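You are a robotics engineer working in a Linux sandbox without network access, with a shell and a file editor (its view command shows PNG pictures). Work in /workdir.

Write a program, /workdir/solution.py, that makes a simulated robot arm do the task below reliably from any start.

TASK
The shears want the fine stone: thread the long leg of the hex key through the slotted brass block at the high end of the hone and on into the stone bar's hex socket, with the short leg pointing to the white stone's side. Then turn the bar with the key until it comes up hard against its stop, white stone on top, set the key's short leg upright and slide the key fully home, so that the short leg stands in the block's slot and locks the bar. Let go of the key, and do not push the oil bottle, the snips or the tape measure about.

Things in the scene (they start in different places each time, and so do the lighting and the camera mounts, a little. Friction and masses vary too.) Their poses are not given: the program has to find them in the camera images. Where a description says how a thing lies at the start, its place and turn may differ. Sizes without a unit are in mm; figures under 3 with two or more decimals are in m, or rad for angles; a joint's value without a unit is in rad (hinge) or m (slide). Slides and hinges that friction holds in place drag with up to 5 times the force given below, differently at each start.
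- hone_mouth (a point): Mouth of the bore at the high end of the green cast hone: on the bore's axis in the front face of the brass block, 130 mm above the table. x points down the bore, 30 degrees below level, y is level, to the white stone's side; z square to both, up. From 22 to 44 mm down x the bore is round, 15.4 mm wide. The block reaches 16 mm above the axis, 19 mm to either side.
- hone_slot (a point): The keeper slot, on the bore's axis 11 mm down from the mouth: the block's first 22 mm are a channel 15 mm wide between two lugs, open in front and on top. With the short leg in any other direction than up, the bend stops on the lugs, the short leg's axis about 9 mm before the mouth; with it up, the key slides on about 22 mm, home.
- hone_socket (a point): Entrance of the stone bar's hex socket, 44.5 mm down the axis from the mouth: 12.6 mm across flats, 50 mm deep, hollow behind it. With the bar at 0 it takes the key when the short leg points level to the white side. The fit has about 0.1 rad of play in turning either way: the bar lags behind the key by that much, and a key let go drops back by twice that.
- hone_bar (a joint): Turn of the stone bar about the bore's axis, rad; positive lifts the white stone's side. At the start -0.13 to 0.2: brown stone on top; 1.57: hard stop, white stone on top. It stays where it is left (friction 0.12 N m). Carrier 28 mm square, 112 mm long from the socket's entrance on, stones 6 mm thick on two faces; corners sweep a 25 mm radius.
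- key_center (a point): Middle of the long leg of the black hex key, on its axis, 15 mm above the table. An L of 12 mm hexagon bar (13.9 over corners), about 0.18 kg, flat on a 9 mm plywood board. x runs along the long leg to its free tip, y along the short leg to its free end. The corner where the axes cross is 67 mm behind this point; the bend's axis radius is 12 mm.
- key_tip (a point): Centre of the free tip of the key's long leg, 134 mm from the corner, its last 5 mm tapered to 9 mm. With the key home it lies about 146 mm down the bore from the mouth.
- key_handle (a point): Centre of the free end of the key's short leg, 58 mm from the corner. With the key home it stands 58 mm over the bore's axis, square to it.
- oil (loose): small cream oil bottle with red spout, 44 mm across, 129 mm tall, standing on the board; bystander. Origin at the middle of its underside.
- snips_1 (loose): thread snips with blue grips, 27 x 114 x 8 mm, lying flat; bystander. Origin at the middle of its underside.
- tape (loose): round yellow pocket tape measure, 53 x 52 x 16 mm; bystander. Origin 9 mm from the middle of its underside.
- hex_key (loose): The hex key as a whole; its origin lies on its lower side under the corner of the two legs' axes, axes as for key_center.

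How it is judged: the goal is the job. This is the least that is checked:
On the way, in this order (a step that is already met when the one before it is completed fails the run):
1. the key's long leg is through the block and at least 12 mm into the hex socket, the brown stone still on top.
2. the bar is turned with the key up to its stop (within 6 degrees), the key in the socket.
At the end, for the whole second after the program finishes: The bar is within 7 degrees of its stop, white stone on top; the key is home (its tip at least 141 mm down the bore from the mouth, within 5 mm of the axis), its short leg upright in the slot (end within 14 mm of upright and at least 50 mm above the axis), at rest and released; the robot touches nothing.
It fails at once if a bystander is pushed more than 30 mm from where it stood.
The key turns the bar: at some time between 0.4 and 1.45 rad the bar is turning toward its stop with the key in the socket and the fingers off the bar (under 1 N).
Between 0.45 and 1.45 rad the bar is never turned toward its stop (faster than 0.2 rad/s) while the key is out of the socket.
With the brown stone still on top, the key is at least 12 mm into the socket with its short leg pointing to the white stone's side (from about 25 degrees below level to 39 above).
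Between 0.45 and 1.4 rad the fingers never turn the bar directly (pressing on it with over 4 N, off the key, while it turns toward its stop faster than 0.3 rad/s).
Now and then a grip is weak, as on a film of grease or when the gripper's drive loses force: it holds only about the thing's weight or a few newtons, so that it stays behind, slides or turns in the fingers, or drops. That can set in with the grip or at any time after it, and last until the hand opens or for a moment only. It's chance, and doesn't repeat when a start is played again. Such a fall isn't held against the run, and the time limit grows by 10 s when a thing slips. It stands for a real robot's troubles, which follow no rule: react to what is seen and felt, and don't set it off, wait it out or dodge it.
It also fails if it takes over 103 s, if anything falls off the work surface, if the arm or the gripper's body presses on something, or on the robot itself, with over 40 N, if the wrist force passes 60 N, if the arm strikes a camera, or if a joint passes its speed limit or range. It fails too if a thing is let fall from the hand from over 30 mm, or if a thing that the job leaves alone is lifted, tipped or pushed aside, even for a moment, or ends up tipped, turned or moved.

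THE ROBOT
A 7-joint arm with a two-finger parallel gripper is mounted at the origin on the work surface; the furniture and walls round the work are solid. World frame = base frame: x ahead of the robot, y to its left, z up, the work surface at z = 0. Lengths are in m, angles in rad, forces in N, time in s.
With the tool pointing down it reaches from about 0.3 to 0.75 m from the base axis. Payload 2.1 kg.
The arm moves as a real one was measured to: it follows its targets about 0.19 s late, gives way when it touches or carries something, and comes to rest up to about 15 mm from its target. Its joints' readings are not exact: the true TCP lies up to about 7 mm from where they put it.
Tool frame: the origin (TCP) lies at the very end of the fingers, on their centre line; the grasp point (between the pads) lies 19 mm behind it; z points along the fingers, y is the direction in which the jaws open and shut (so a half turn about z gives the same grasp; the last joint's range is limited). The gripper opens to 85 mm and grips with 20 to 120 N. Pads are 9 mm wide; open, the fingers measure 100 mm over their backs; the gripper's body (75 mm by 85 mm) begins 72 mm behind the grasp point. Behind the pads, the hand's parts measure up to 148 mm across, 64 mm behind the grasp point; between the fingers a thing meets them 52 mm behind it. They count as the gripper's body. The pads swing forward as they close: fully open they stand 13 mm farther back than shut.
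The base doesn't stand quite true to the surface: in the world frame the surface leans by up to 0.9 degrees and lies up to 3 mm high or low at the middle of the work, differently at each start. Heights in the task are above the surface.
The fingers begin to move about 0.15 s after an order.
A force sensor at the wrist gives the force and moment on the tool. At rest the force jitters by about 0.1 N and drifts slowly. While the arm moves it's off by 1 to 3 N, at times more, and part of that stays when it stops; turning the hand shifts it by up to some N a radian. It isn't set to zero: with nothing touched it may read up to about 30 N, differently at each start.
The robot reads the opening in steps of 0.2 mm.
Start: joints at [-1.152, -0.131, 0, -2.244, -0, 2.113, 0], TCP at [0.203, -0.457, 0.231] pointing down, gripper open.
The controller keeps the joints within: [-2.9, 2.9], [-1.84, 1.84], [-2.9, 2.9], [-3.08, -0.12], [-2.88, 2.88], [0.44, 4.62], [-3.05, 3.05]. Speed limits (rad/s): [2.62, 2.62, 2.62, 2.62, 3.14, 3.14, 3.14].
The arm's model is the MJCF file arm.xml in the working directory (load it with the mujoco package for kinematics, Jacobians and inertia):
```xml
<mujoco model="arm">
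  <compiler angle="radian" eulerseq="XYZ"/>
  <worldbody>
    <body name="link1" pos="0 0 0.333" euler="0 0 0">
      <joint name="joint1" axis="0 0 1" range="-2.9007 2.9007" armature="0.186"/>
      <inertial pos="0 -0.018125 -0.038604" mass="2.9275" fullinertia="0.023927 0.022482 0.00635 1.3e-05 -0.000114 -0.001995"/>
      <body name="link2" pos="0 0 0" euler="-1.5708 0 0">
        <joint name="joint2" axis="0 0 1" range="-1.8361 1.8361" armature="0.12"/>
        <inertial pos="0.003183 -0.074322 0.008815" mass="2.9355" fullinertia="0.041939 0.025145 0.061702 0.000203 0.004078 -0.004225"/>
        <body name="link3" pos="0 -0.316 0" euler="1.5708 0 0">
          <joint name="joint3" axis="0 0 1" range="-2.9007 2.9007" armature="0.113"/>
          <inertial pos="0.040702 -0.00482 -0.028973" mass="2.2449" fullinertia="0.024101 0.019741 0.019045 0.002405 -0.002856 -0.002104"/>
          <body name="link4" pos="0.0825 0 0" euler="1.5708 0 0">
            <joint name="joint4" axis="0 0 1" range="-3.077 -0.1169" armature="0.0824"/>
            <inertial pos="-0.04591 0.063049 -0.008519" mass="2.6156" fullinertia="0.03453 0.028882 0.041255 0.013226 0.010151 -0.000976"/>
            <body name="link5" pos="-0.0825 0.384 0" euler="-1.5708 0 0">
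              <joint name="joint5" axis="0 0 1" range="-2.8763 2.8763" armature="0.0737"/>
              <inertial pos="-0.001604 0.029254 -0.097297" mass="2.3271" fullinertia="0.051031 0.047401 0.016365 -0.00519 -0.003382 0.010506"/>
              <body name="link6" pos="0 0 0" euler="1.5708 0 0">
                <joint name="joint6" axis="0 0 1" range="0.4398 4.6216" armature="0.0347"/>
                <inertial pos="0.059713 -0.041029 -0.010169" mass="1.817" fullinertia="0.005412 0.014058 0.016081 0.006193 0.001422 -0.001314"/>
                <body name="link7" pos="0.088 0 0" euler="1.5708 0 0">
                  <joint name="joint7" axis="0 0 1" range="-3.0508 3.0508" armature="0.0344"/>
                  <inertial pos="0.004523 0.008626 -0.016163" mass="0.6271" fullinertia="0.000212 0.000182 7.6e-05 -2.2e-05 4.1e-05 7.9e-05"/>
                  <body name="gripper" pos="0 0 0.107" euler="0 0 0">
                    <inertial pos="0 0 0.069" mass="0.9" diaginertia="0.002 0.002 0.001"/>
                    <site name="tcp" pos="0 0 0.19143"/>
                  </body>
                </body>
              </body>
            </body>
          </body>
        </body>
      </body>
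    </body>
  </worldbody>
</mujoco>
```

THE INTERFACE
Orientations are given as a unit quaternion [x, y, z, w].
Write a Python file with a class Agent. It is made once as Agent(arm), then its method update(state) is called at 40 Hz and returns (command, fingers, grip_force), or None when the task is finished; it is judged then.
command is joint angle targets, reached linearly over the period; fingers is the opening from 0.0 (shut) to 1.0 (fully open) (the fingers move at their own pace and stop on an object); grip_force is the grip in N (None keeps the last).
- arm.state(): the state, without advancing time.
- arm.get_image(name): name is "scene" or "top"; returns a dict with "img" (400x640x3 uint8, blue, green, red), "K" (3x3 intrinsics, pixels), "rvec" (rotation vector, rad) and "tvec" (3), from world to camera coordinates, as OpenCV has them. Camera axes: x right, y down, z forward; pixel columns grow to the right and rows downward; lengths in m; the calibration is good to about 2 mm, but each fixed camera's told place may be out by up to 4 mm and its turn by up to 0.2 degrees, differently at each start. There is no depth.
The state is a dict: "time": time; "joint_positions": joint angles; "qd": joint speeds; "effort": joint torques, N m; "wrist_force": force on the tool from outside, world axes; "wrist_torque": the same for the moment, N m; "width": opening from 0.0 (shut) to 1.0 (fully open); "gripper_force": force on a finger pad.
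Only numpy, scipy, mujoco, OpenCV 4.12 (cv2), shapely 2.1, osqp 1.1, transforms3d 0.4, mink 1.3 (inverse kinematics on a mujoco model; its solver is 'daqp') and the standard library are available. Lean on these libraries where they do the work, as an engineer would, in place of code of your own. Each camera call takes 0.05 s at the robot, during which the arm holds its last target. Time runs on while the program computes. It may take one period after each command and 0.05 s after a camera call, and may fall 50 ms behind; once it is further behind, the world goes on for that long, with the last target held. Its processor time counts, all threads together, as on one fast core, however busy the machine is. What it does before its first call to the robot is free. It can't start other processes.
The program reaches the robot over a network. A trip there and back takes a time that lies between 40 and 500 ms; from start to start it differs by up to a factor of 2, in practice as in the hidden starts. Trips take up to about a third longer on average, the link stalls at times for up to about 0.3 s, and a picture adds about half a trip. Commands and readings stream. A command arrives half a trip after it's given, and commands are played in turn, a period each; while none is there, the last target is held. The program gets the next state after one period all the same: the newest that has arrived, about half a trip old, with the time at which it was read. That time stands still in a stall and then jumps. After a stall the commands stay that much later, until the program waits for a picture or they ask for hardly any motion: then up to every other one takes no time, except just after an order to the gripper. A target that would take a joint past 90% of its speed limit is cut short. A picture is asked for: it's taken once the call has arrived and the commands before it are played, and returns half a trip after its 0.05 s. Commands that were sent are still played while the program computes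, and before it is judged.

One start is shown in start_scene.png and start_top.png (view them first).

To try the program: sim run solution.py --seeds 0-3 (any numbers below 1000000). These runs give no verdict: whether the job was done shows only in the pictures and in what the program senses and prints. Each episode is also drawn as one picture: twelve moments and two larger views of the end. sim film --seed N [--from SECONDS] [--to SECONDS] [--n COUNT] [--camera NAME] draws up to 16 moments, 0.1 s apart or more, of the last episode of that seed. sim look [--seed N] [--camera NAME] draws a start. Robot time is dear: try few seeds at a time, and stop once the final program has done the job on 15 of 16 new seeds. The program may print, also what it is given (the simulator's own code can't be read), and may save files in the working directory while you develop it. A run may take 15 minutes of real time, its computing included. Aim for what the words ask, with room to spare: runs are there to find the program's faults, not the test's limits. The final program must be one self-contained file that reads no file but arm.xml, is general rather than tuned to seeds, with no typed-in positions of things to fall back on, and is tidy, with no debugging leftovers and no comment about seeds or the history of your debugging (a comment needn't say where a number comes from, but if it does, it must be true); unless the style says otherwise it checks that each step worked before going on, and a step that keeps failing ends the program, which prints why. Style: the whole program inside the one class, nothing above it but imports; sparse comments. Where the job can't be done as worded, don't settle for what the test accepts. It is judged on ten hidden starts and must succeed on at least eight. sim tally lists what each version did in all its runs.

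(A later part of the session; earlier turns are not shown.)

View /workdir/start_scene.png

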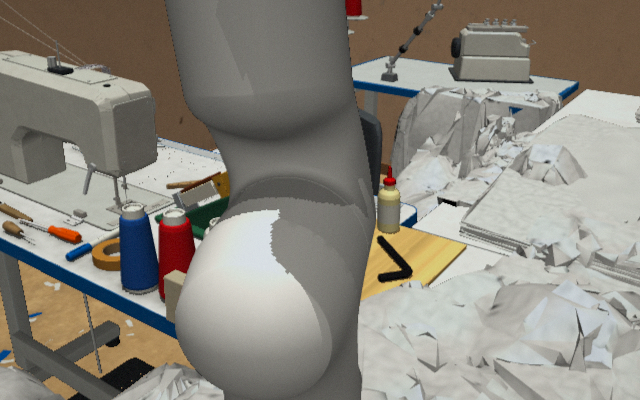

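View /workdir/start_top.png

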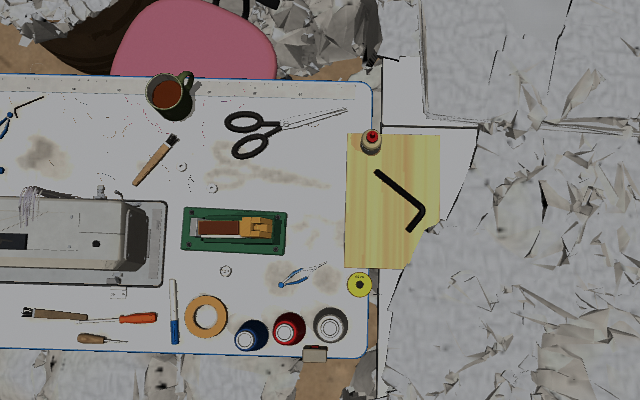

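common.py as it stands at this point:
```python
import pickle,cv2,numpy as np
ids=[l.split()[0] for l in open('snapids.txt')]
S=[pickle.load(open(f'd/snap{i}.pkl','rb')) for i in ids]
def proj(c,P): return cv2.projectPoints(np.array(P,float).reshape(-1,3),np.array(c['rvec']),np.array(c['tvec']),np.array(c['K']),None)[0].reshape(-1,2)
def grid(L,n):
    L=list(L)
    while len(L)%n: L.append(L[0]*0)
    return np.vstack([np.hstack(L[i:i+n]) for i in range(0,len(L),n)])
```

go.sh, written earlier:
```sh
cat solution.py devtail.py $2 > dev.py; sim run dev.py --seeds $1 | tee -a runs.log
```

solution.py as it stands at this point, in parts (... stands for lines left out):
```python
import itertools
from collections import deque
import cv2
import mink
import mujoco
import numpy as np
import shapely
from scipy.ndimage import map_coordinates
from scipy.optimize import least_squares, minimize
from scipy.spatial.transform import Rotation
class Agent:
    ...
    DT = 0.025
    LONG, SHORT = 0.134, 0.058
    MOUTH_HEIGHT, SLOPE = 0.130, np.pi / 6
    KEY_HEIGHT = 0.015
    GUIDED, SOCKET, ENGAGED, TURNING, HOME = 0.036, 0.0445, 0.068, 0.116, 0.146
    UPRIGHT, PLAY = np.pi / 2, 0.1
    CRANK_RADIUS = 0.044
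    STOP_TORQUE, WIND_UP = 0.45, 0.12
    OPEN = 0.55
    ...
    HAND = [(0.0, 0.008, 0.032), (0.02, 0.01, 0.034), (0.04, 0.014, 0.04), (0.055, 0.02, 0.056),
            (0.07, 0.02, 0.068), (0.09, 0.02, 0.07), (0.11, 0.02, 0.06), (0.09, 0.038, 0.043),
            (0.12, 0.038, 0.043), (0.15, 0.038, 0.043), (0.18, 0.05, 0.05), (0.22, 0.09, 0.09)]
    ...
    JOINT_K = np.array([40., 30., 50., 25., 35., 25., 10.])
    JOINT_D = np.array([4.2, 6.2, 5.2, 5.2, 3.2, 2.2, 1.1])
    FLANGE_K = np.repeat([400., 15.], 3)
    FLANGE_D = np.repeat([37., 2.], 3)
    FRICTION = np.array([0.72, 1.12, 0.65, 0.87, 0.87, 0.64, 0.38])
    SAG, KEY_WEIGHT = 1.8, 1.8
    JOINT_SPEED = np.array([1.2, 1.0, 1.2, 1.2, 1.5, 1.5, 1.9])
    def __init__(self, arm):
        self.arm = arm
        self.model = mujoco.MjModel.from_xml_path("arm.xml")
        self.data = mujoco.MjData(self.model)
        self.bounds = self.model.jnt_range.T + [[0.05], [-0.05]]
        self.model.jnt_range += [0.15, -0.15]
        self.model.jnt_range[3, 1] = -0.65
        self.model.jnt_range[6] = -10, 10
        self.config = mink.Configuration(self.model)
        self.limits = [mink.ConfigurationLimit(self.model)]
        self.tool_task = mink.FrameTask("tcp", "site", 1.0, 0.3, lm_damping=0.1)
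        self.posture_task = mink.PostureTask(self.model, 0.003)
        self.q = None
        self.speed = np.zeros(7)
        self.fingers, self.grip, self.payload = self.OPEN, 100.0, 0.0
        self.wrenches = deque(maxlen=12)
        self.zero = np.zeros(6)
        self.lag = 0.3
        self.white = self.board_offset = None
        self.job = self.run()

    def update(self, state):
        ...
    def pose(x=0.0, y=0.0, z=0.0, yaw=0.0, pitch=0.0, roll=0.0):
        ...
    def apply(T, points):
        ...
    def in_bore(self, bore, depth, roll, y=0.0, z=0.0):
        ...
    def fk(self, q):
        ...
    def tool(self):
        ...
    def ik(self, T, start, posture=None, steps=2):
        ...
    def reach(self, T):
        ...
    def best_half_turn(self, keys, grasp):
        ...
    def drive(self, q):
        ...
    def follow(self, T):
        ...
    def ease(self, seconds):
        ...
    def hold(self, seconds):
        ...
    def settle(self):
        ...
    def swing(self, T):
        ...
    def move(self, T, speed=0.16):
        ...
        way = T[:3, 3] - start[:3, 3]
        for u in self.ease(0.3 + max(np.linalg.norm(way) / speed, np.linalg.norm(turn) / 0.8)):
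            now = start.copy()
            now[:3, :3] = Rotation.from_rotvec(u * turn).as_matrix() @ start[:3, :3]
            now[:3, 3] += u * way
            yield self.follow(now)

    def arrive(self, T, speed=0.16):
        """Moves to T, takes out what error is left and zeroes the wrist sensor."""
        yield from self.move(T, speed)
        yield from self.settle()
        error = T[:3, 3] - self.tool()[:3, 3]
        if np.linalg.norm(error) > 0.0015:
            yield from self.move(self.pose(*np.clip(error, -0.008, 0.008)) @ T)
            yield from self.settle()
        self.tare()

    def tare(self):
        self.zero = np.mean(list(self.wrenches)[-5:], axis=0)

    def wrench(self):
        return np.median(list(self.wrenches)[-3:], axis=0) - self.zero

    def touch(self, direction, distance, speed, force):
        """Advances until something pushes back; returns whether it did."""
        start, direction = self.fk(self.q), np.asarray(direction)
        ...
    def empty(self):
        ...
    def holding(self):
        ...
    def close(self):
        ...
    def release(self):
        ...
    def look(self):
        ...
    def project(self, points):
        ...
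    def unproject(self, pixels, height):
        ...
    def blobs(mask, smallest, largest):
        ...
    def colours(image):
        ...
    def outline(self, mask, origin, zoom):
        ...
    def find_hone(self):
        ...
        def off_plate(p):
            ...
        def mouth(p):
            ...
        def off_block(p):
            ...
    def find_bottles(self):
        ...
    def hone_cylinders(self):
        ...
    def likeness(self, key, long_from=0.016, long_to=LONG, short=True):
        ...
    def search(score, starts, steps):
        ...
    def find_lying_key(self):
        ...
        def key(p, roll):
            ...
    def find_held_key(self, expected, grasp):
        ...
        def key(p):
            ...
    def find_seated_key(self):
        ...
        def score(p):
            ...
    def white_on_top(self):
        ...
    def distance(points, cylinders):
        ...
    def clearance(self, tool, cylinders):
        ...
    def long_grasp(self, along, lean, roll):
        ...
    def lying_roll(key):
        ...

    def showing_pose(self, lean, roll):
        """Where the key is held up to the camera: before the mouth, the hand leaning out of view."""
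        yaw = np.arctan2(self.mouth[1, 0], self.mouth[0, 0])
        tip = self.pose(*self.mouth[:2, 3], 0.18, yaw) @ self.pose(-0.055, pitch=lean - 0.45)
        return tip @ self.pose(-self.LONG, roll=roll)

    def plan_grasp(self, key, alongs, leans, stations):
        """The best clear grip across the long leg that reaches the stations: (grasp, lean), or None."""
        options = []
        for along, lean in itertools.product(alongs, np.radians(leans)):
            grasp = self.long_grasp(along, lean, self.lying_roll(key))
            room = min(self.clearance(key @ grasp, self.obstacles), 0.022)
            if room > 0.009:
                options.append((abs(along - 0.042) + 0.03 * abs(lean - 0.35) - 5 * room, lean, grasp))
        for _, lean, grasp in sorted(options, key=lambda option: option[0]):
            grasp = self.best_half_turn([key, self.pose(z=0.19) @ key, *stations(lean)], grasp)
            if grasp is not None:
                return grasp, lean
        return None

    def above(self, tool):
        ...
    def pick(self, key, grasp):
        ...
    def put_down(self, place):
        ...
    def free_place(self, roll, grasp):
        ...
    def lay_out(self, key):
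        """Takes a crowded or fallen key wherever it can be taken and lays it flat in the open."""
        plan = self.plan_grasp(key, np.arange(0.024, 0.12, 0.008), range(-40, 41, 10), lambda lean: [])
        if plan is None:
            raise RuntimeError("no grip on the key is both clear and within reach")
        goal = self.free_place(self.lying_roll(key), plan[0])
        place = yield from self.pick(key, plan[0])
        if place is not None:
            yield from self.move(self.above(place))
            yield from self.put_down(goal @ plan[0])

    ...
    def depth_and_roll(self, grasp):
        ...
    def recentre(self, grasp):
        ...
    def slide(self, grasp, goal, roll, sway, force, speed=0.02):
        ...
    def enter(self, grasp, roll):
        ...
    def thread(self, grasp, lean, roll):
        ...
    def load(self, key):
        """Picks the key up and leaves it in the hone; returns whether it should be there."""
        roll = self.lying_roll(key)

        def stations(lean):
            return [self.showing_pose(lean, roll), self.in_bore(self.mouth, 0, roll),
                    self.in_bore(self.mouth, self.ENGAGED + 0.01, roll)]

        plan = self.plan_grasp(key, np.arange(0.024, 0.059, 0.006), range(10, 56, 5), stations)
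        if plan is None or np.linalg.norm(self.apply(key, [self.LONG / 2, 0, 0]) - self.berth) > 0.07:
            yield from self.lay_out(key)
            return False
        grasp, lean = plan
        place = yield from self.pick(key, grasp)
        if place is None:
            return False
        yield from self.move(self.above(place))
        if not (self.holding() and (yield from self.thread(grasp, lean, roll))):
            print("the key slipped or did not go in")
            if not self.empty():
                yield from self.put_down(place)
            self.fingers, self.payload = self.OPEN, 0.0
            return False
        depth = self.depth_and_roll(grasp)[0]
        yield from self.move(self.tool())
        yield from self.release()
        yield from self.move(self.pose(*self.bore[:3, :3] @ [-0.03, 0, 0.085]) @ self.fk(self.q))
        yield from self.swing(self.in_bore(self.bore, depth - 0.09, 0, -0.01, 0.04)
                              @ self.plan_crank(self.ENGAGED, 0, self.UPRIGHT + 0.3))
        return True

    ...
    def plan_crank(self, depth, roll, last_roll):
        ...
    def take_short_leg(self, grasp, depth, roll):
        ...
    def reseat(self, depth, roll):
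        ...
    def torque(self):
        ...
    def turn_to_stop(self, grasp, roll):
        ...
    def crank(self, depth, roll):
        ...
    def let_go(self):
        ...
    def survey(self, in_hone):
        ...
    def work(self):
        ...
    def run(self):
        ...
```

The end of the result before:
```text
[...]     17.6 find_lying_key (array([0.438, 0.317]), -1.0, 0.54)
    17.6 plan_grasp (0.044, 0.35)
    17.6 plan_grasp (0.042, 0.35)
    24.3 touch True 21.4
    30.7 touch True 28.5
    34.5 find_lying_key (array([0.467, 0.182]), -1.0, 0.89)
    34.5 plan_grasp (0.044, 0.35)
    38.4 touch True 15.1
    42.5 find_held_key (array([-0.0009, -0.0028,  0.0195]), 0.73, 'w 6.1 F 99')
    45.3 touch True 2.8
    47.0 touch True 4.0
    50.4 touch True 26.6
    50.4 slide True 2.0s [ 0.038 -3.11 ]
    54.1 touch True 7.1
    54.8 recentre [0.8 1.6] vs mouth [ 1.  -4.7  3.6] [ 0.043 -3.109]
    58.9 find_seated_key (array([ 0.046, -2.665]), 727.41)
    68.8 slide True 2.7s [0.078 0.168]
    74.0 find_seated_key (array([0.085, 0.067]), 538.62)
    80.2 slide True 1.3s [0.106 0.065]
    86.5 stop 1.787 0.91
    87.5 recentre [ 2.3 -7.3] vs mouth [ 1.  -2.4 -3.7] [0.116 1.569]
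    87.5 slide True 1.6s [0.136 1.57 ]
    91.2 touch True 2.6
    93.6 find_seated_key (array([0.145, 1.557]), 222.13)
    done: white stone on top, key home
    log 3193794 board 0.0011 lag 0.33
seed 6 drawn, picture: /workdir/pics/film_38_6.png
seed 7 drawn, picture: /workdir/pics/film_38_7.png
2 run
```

```bash
cd /workdir; python an.py 6 >/dev/null; cp m2.png m3.png; python an.py 7 41 56; python - <<'E'
from common import *
from solution import Agent
L,V,E=pickle.load(open(f'd/run{ids[6]}.pkl','rb'))
class A:
    def state(_): return {'time':0}
    def get_image(_,n): return v
a=Agent(A());v=V[0][0];a.look();a.mouth=a.find_hone();a.obstacles=np.vstack([a.find_bottles(),a.hone_cylinders()]);v=V[-1][0];a.look();k=a.find_lying_key();print(k,a.mouth)
for al in(.024,.04,.08): print([(round(a.clearance(k@a.long_grasp(al,l,np.pi),a.obstacles),3),a.reach(k@a.long_grasp(al,l,np.pi)) is not None) for l in(-.3,0,.35,.7)])
cv2.imwrite('m4.png',np.vstack([cv2.imread('m3.png'),cv2.imread('m2.png')]))
E
```

View /workdir/m.png

View /workdir/m4.png

```text
41.0 move | 41.1 thread/swing | 42.0 thread/settle | 42.2 thread/arrive/move | 43.6 thread/arrive/settle | 43.9 thread/arrive/settle | 44.0 thread/arrive/move | 44.3 thread/arrive/settle | 44.6 thread/touch/touch | 45.3 thread/move | 45.6 thread/arrive/move | 46.0 thread/arrive/settle | 46.2 thread/touch/touch | 47.0 thread/move | 47.4 thread/arrive/move | 47.8 thread/arrive/settle | 48.1 thread/touch/touch | 50.4 thread/enter/slide/slide/move | 50.8 thread/enter/slide/slide | 52.4 thread/enter/settle | 52.7 thread/enter/arrive/move | 53.0 thread/enter/arrive/settle | 53.3 thread/enter/touch/touch | 54.1 thread/enter/move | 54.5 thread/enter/settle | 54.8 move | 55.1 release | 55.7 move | 
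[[ 8.95330141e-01  4.45403120e-01  5.45461506e-17  5.13621190e-01]
 [ 4.45403120e-01 -8.95330141e-01 -1.09646319e-16  3.30132448e-01]
 [ 3.08148791e-33  1.22464680e-16 -1.00000000e+00  1.50000000e-02]
 [ 0.00000000e+00  0.00000000e+00  0.00000000e+00  1.00000000e+00]] [[ 6.28899308e-02 -9.97359752e-01  3.63095185e-02  5.36409227e-01]
 [ 8.63738882e-01  7.26190370e-02  4.98679876e-01  4.09969389e-01]
 [-5.00000000e-01 -2.77555756e-17  8.66025404e-01  1.30000000e-01]
 [ 0.00000000e+00  0.00000000e+00  0.00000000e+00  1.00000000e+00]]
[(np.float64(-0.028), True), (np.float64(-0.018), True), (np.float64(0.001), True), (np.float64(0.007), True)]
[(np.float64(-0.026), True), (np.float64(-0.026), True), (np.float64(-0.015), True), (np.float64(0.0), True)]
[(np.float64(-0.01), True), (np.float64(-0.026), True), (np.float64(-0.023), True), (np.float64(-0.023), True)]
```

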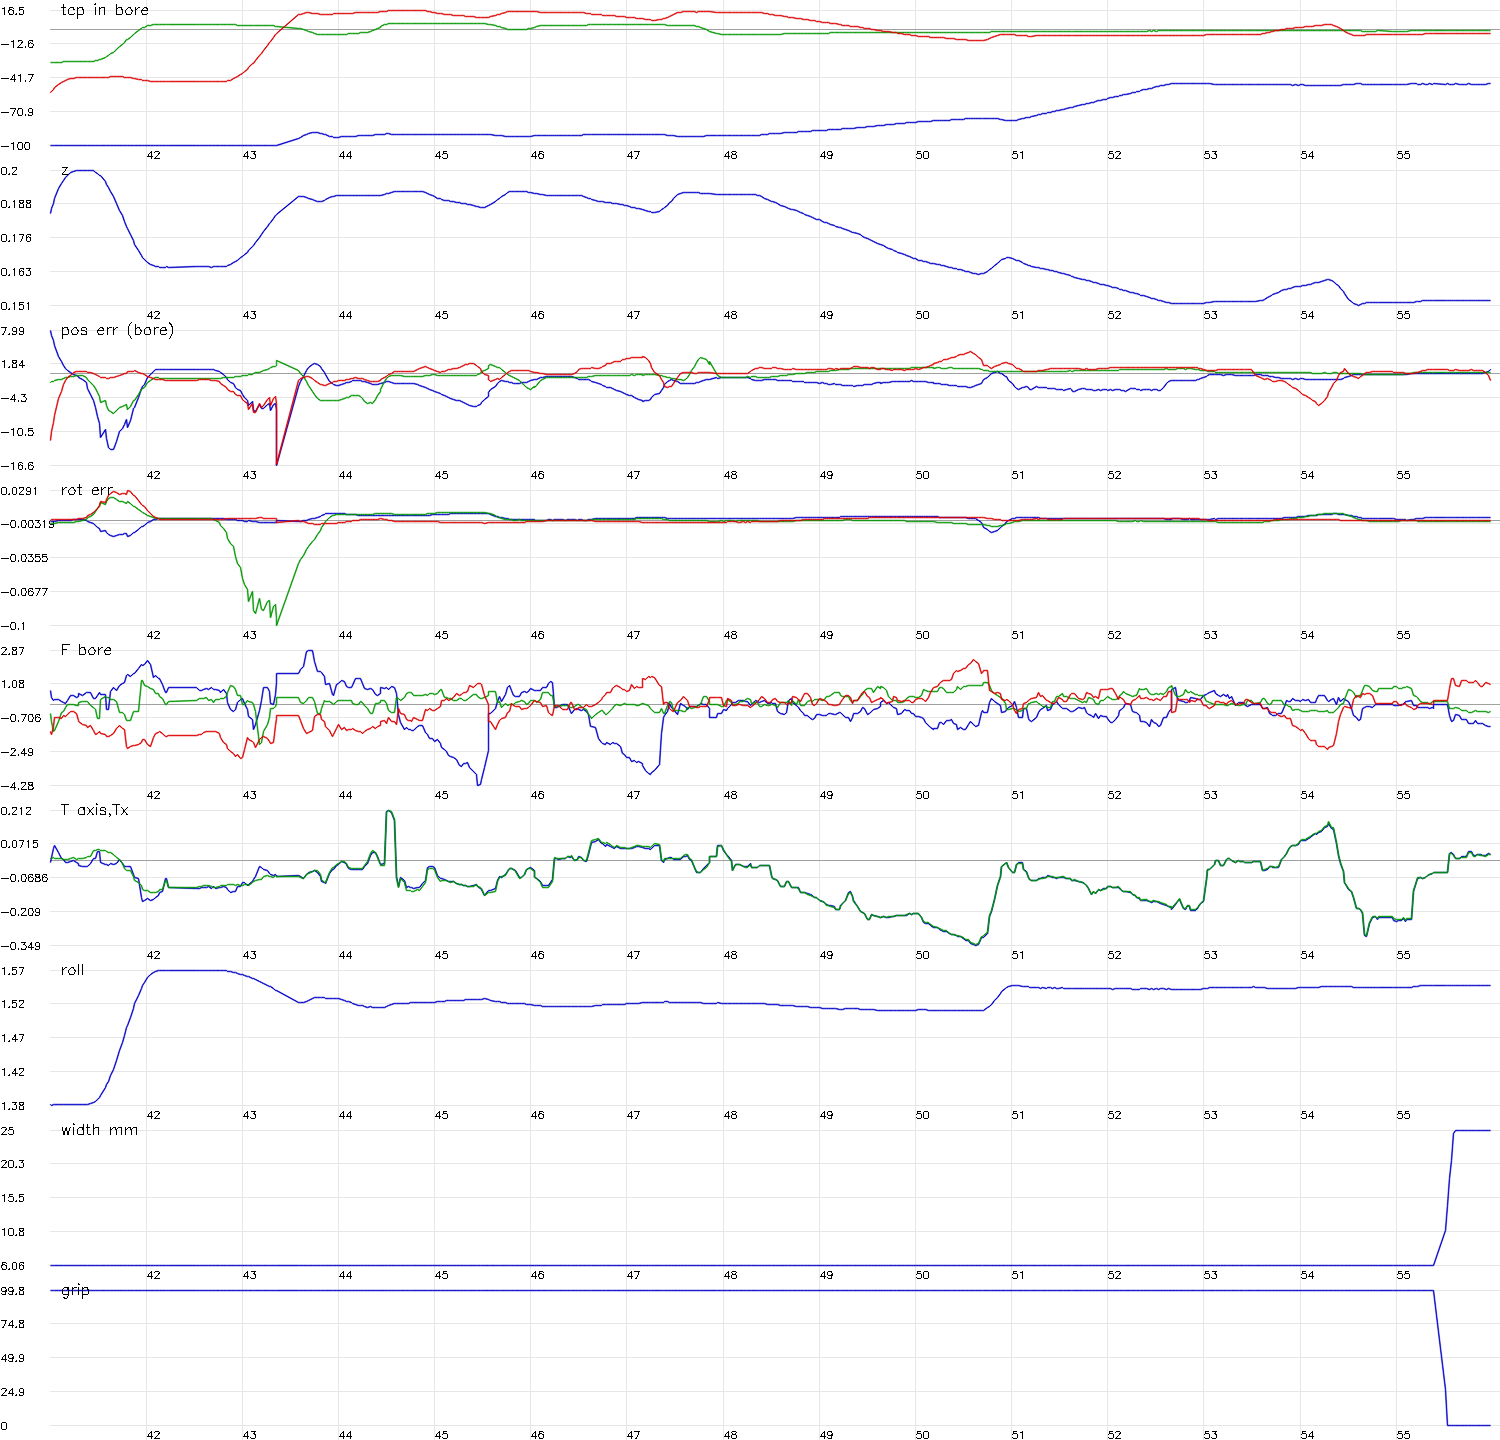

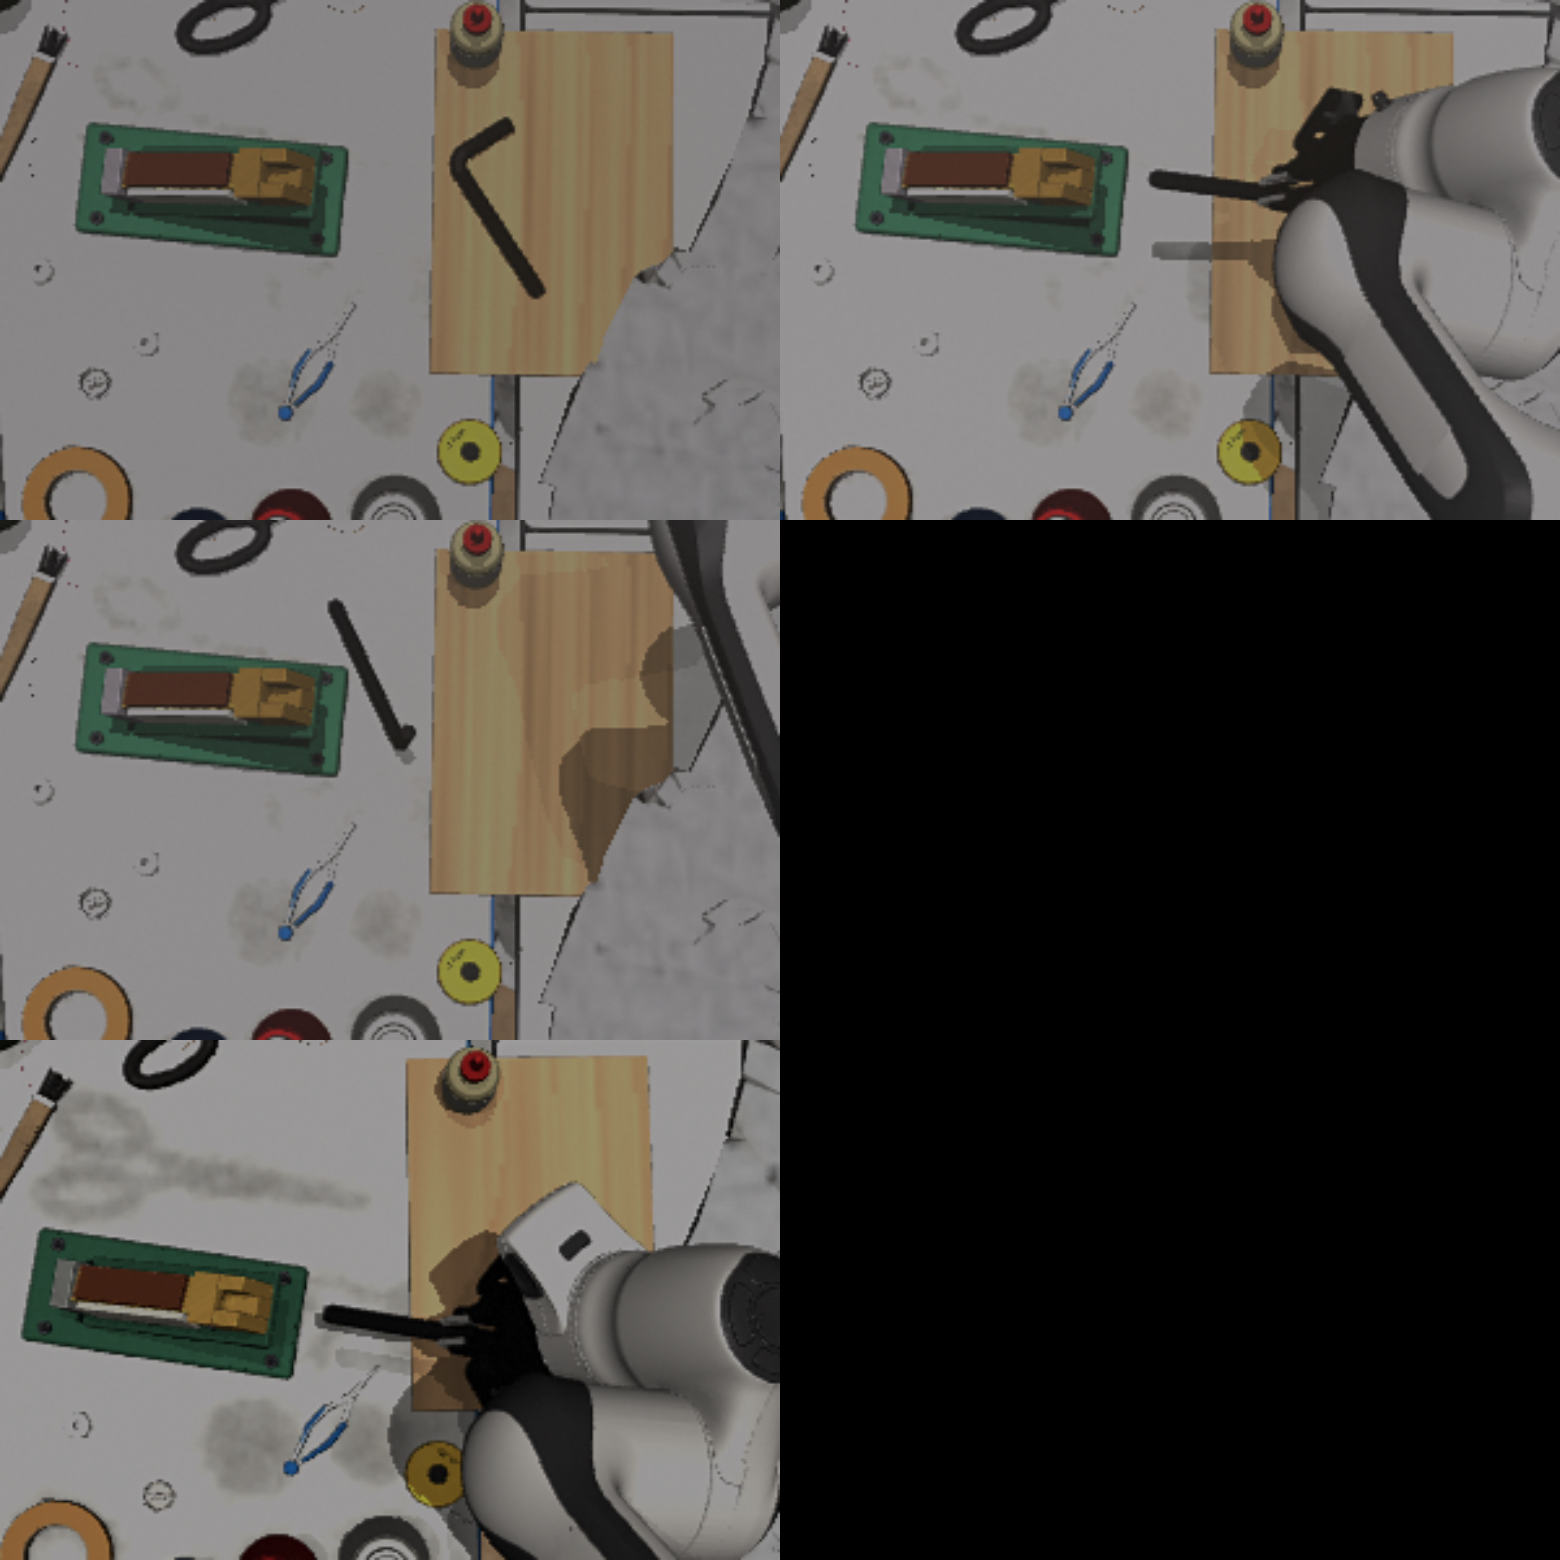

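```bash
cd /workdir; python - <<'E'
s=open('solution.py').read()
a=s.index('    def arrive');b=s.index('    def wrench')
s=s[:a]+'''    def arrive(self, T, speed=0.16):
        """Moves to T, again from wherever friction stopped the arm short, and zeroes the wrist sensor."""
        for _ in range(3):
            yield from self.move(T, speed)
            yield from self.settle()
            if np.linalg.norm(T[:2, 3] - self.tool()[:2, 3]) < 0.002:
                break
            self.q, speed = np.array(self.state["joint_positions"]), 0.02
        self.zero = np.mean(list(self.wrenches)[-5:], axis=0)

'''+s[b:]
s=s.replace("def plan_grasp(self, key, alongs, leans, stations):","def plan_grasp(self, key, alongs, leans, least_room, stations):").replace("if room > 0.009:","if room > least_room:")
s=s.replace("range(-40, 41, 10), lambda","range(-50, 51, 10), 0.0, lambda").replace("range(10, 56, 5), stations","range(10, 56, 5), 0.009, stations")
s=s.replace("deque(maxlen=12)","deque(maxlen=5)").replace("np.mean(list(self.wrenches)[-5:], axis=0)","np.mean(self.wrenches, axis=0)")
open('solution.py','w').write(s)
E
sh go.sh 8-11 | cut -c1-150; sh go.sh 14,16,17,20 | cut -c1-150
```

```text
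seed 8: ran (44.02 s, 0.51 s of it while the program computed)
  peaks (forces smoothed over 0.04 s; joint_speed as a share of its limit): {'wrist_N': 15.67, 'joint_speed': 0.61}
  printed:
    0.1 find_lying_key (array([0.477, 0.165]), 1.0, 0.91)
    0.1 plan_grasp (0.044, 0.35)
    5.5 touch True 13.8
    10.5 find_held_key (array([0.0075, 0.0058, 0.0035]), 0.92, 'w 6.1 F 99')
    14.7 touch True 30.2
    14.7 slide True 5.7s [ 0.069 -0.061]
    20.7 recentre [-0.2  4.9] vs mouth [-5.7 -7.   1.8] [ 0.077 -0.138]
    24.6 find_seated_key (array([ 0.076, -0.172]), 589.6)
    27.7 slide True 1.6s [ 0.106 -0.173]
    35.1 stop 1.864 1.33
    36.0 recentre [  3.8 -10.7] vs mouth [-5.7 -3.2 -8.9] [0.115 1.648]
    36.0 slide True 1.7s [0.136 1.647]
    40.0 touch True 2.0
    42.3 find_seated_key (array([0.147, 1.619]), 225.07)
    done: white stone on top, key home
    log 3399821 board 0.0017 lag 0.27
seed 9: ran (58.15 s, 0.9 s of it while the program computed)
  peaks (forces smoothed over 0.04 s; joint_speed as a share of its limit): {'wrist_N': 17.33, 'joint_speed': 0.61}
  printed:
    0.1 find_lying_key (array([0.612, 0.217]), 1.0, 0.87)
    0.1 plan_grasp (0.055, 0.17)
    5.5 touch True 16.1
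    no firm grip on the long leg
    11.6 find_lying_key (array([0.612, 0.216]), 1.0, 0.87)
    11.6 plan_grasp (0.055, 0.17)
    15.4 touch True 16.1
    19.2 find_held_key (array([0.0054, 0.0011, 0.0049]), 0.91, 'w 6.1 F 99')
    23.4 touch True 28.5
    23.4 slide True 4.0s [0.068 0.076]
    27.8 recentre [0.3 1.9] vs mouth [-3.  -1.3 -1.3] [0.075 0.152]
    32.5 find_seated_key (array([0.073, 0.083]), 633.8)
    35.5 slide True 1.9s [0.107 0.082]
    41.3 stop None 0.09
    43.6 find_seated_key (array([0.12 , 1.549]), 254.58)
    the bar's stop was not felt
    47.5 stop 1.599 0.46
    48.4 recentre [ 2.9 -1.9] vs mouth [-3.   1.6 -3.2] [0.119 1.38 ]
    48.4 slide True 3.7s [0.136 1.41 ]
    54.3 touch True 4.0
    56.5 find_seated_key (array([0.146, 1.47 ]), 214.87)
    done: white stone on top, key home
    log 3468704 board -0.0006 lag 0.24
seed 10: ran (48.4 s, 0.57 s of it while the program computed)
  peaks (forces smoothed over 0.04 s; joint_speed as a share of its limit): {'wrist_N': 15.6, 'joint_speed': 0.6}
  printed:
    0.1 find_lying_key (array([0.438, 0.201]), 1.0, 0.84)
    0.1 plan_grasp (0.044, 0.35)
    5.7 touch True 13.7
    11.4 find_held_key (array([0.003 , 0.006 , 0.0095]), 0.75, 'w 6.1 F 99')
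    15.5 touch True 29.1
    15.5 slide True 3.3s [0.068 0.03 ]
    19.2 recentre [-0.2  2.4] vs mouth [-2.5 -6.8  2.9] [0.074 0.03 ]
    23.2 find_seated_key (array([ 0.073, -0.041]), 528.41)
    26.2 slide True 1.7s [ 0.107 -0.042]
    32.2 stop None 0.11
    34.7 find_seated_key (array([0.147, 1.532]), 180.71)
    the bar's stop was not felt
    39.8 stop 1.708 0.46
    40.8 recentre [ 2.  -1.7] vs mouth [-2.5 -4.8  1.2] [0.118 1.489]
    40.8 slide True 1.4s [0.136 1.491]
    44.4 touch True 5.1
    46.7 find_seated_key (array([0.147, 1.565]), 191.15)
    done: white stone on top, key home
    log 3281985 board 0.0018 lag 0.29
seed 11: ran (40.7 s, 0.52 s of it while the program computed)
  peaks (forces smoothed over 0.04 s; joint_speed as a share of its limit): {'wrist_N': 15.86, 'joint_speed': 0.6}
  printed:
    0.2 find_lying_key (array([0.588, 0.159]), 1.0, 0.76)
    0.2 plan_grasp (0.044, 0.35)
    5.6 touch True 17.1
    9.7 find_held_key (array([-0.0035,  0.0111,  0.0037]), 0.9, 'w 6.1 F 99')
    13.9 touch True 32.5
    13.9 slide True 3.5s [0.068 0.031]
    17.9 recentre [-0.6  2.2] vs mouth [  6.6 -12.8  -0.2] [0.074 0.032]
    21.9 find_seated_key (array([ 0.073, -0.116]), 570.27)
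    25.0 slide True 1.7s [ 0.107 -0.117]
    31.9 stop 1.789 0.73
    32.9 recentre [ 3.5 -9.7] vs mouth [ 6.6 -9.3 -9.9] [0.116 1.572]
    32.9 slide True 1.6s [0.136 1.572]
    36.6 touch True 2.8
    39.0 find_seated_key (array([0.147, 1.57 ]), 222.51)
    done: white stone on top, key home
    log 3334845 board -0.0016 lag 0.3
seed 8 drawn, picture: /workdir/pics/film_42_8.png
seed 9 drawn, picture: /workdir/pics/film_42_9.png
seed 10 drawn, picture: /workdir/pics/film_42_10.png
seed 11 drawn, picture: /workdir/pics/film_42_11.png
4 run
seed 14: ran (45.3 s, 0.51 s of it while the program computed)
  peaks (forces smoothed over 0.04 s; joint_speed as a share of its limit): {'wrist_N': 15.98, 'joint_speed': 0.6}
  printed:
    0.2 find_lying_key (array([0.55 , 0.258]), 1.0, 0.88)
    0.2 plan_grasp (0.026, 0.44)
    6.0 touch True 12.7
    11.7 find_held_key (array([0.0143, 0.006 , 0.0185]), 0.86, 'w 6.1 F 99')
    15.8 touch True 31.7
    15.8 slide True 3.9s [0.068 0.026]
    20.0 recentre [-1.4  5.1] vs mouth [-11.   -9.   -2.4] [0.072 0.026]
    25.2 find_seated_key (array([ 0.073, -0.063]), 624.79)
    28.4 slide True 1.8s [ 0.106 -0.065]
    35.8 stop 1.836 1.14
    36.9 recentre [ 6.  -9.1] vs mouth [-11.   -3.1 -11.6] [0.115 1.622]
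    36.9 slide True 1.7s [0.136 1.619]
    41.0 touch True 2.6
    43.5 find_seated_key (array([0.148, 1.629]), 217.61)
    done: white stone on top, key home
    log 3520940 board 0.0028 lag 0.35
seed 16: ran (44.31 s, 0.48 s of it while the program computed)
  peaks (forces smoothed over 0.04 s; joint_speed as a share of its limit): {'wrist_N': 18.88, 'joint_speed': 0.61}
  printed:
    0.2 find_lying_key (array([0.612, 0.205]), 1.0, 0.87)
    0.2 plan_grasp (0.055, 0.17)
    5.3 touch True 12.0
    9.5 find_held_key (array([-0.0033,  0.0082,  0.025 ]), 0.89, 'w 6.1 F 99')
    13.7 touch True 28.3
    13.7 slide True 5.7s [ 0.069 -0.077]
    19.8 recentre [-0.5  2.6] vs mouth [ 2.3 -9.2  6.9] [ 0.072 -0.101]
    25.0 find_seated_key (array([ 0.07 , -0.172]), 632.58)
    28.2 slide True 1.8s [ 0.106 -0.173]
    35.1 stop 1.739 0.52
    36.1 recentre [  3.8 -11.6] vs mouth [ 2.3 -5.4 -4.7] [0.115 1.524]
    36.1 slide True 1.8s [0.139 1.522]
    40.1 touch True 0.8
    42.6 find_seated_key (array([0.146, 1.539]), 226.58)
    done: white stone on top, key home
    log 3398829 board 0.0035 lag 0.31
seed 17: ran (45.64 s, 0.48 s of it while the program computed)
  peaks (forces smoothed over 0.04 s; joint_speed as a share of its limit): {'wrist_N': 17.73, 'joint_speed': 0.6}
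  printed:
    0.1 find_lying_key (array([0.459, 0.268]), 1.0, 0.84)
    0.1 plan_grasp (0.043, 0.26)
    5.7 touch True 14.7
    12.5 find_held_key (array([0.0069, 0.0098, 0.0179]), 0.91, 'w 6.1 F 99')
    16.1 touch True 23.8
    16.1 slide True 5.6s [ 0.068 -0.087]
    22.1 recentre [-0.5  3.2] vs mouth [ -7.6 -10.5   4.7] [ 0.076 -0.127]
    26.2 find_seated_key (array([ 0.074, -0.223]), 630.79)
    29.2 slide True 1.8s [ 0.106 -0.223]
    36.7 stop 1.794 0.28
    37.7 recentre [  4.3 -13.2] vs mouth [-7.6 -6.2 -8.4] [0.116 1.579]
    37.7 slide True 1.6s [0.136 1.577]
    41.6 touch True 1.4
    44.0 find_seated_key (array([0.146, 1.562]), 206.25)
    done: white stone on top, key home
    log 3484743 board 0.0008 lag 0.28
seed 20: ran (43.83 s, 0.49 s of it while the program computed)
  peaks (forces smoothed over 0.04 s; joint_speed as a share of its limit): {'wrist_N': 16.59, 'joint_speed': 0.6}
  printed:
    0.2 find_lying_key (array([0.519, 0.21 ]), 1.0, 0.65)
    0.2 plan_grasp (0.044, 0.35)
    5.5 touch True 12.6
    10.6 find_held_key (array([-0.0098,  0.0068,  0.0158]), 0.94, 'w 6.1 F 99')
    14.8 touch True 33.5
    14.8 slide True 3.4s [0.068 0.029]
    18.6 recentre [-1.1  1.7] vs mouth [10.6 -8.7  4.7] [0.072 0.03 ]
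    24.0 find_seated_key (array([ 0.072, -0.085]), 710.39)
    27.2 slide True 1.7s [ 0.106 -0.086]
    34.9 stop 1.877 0.78
    36.0 recentre [ 6.3 -9.6] vs mouth [10.6 -2.3 -4.9] [0.115 1.661]
    36.0 slide True 1.7s [0.136 1.66 ]
    39.8 touch True 2.9
    42.2 find_seated_key (array([0.148, 1.604]), 211.79)
    done: white stone on top, key home
    log 3245435 board 0.0029 lag 0.32
seed 14 drawn, picture: /workdir/pics/film_46_14.png
seed 16 drawn, picture: /workdir/pics/film_46_16.png
seed 17 drawn, picture: /workdir/pics/film_46_17.png
seed 20 drawn, picture: /workdir/pics/film_46_20.png
4 run
```

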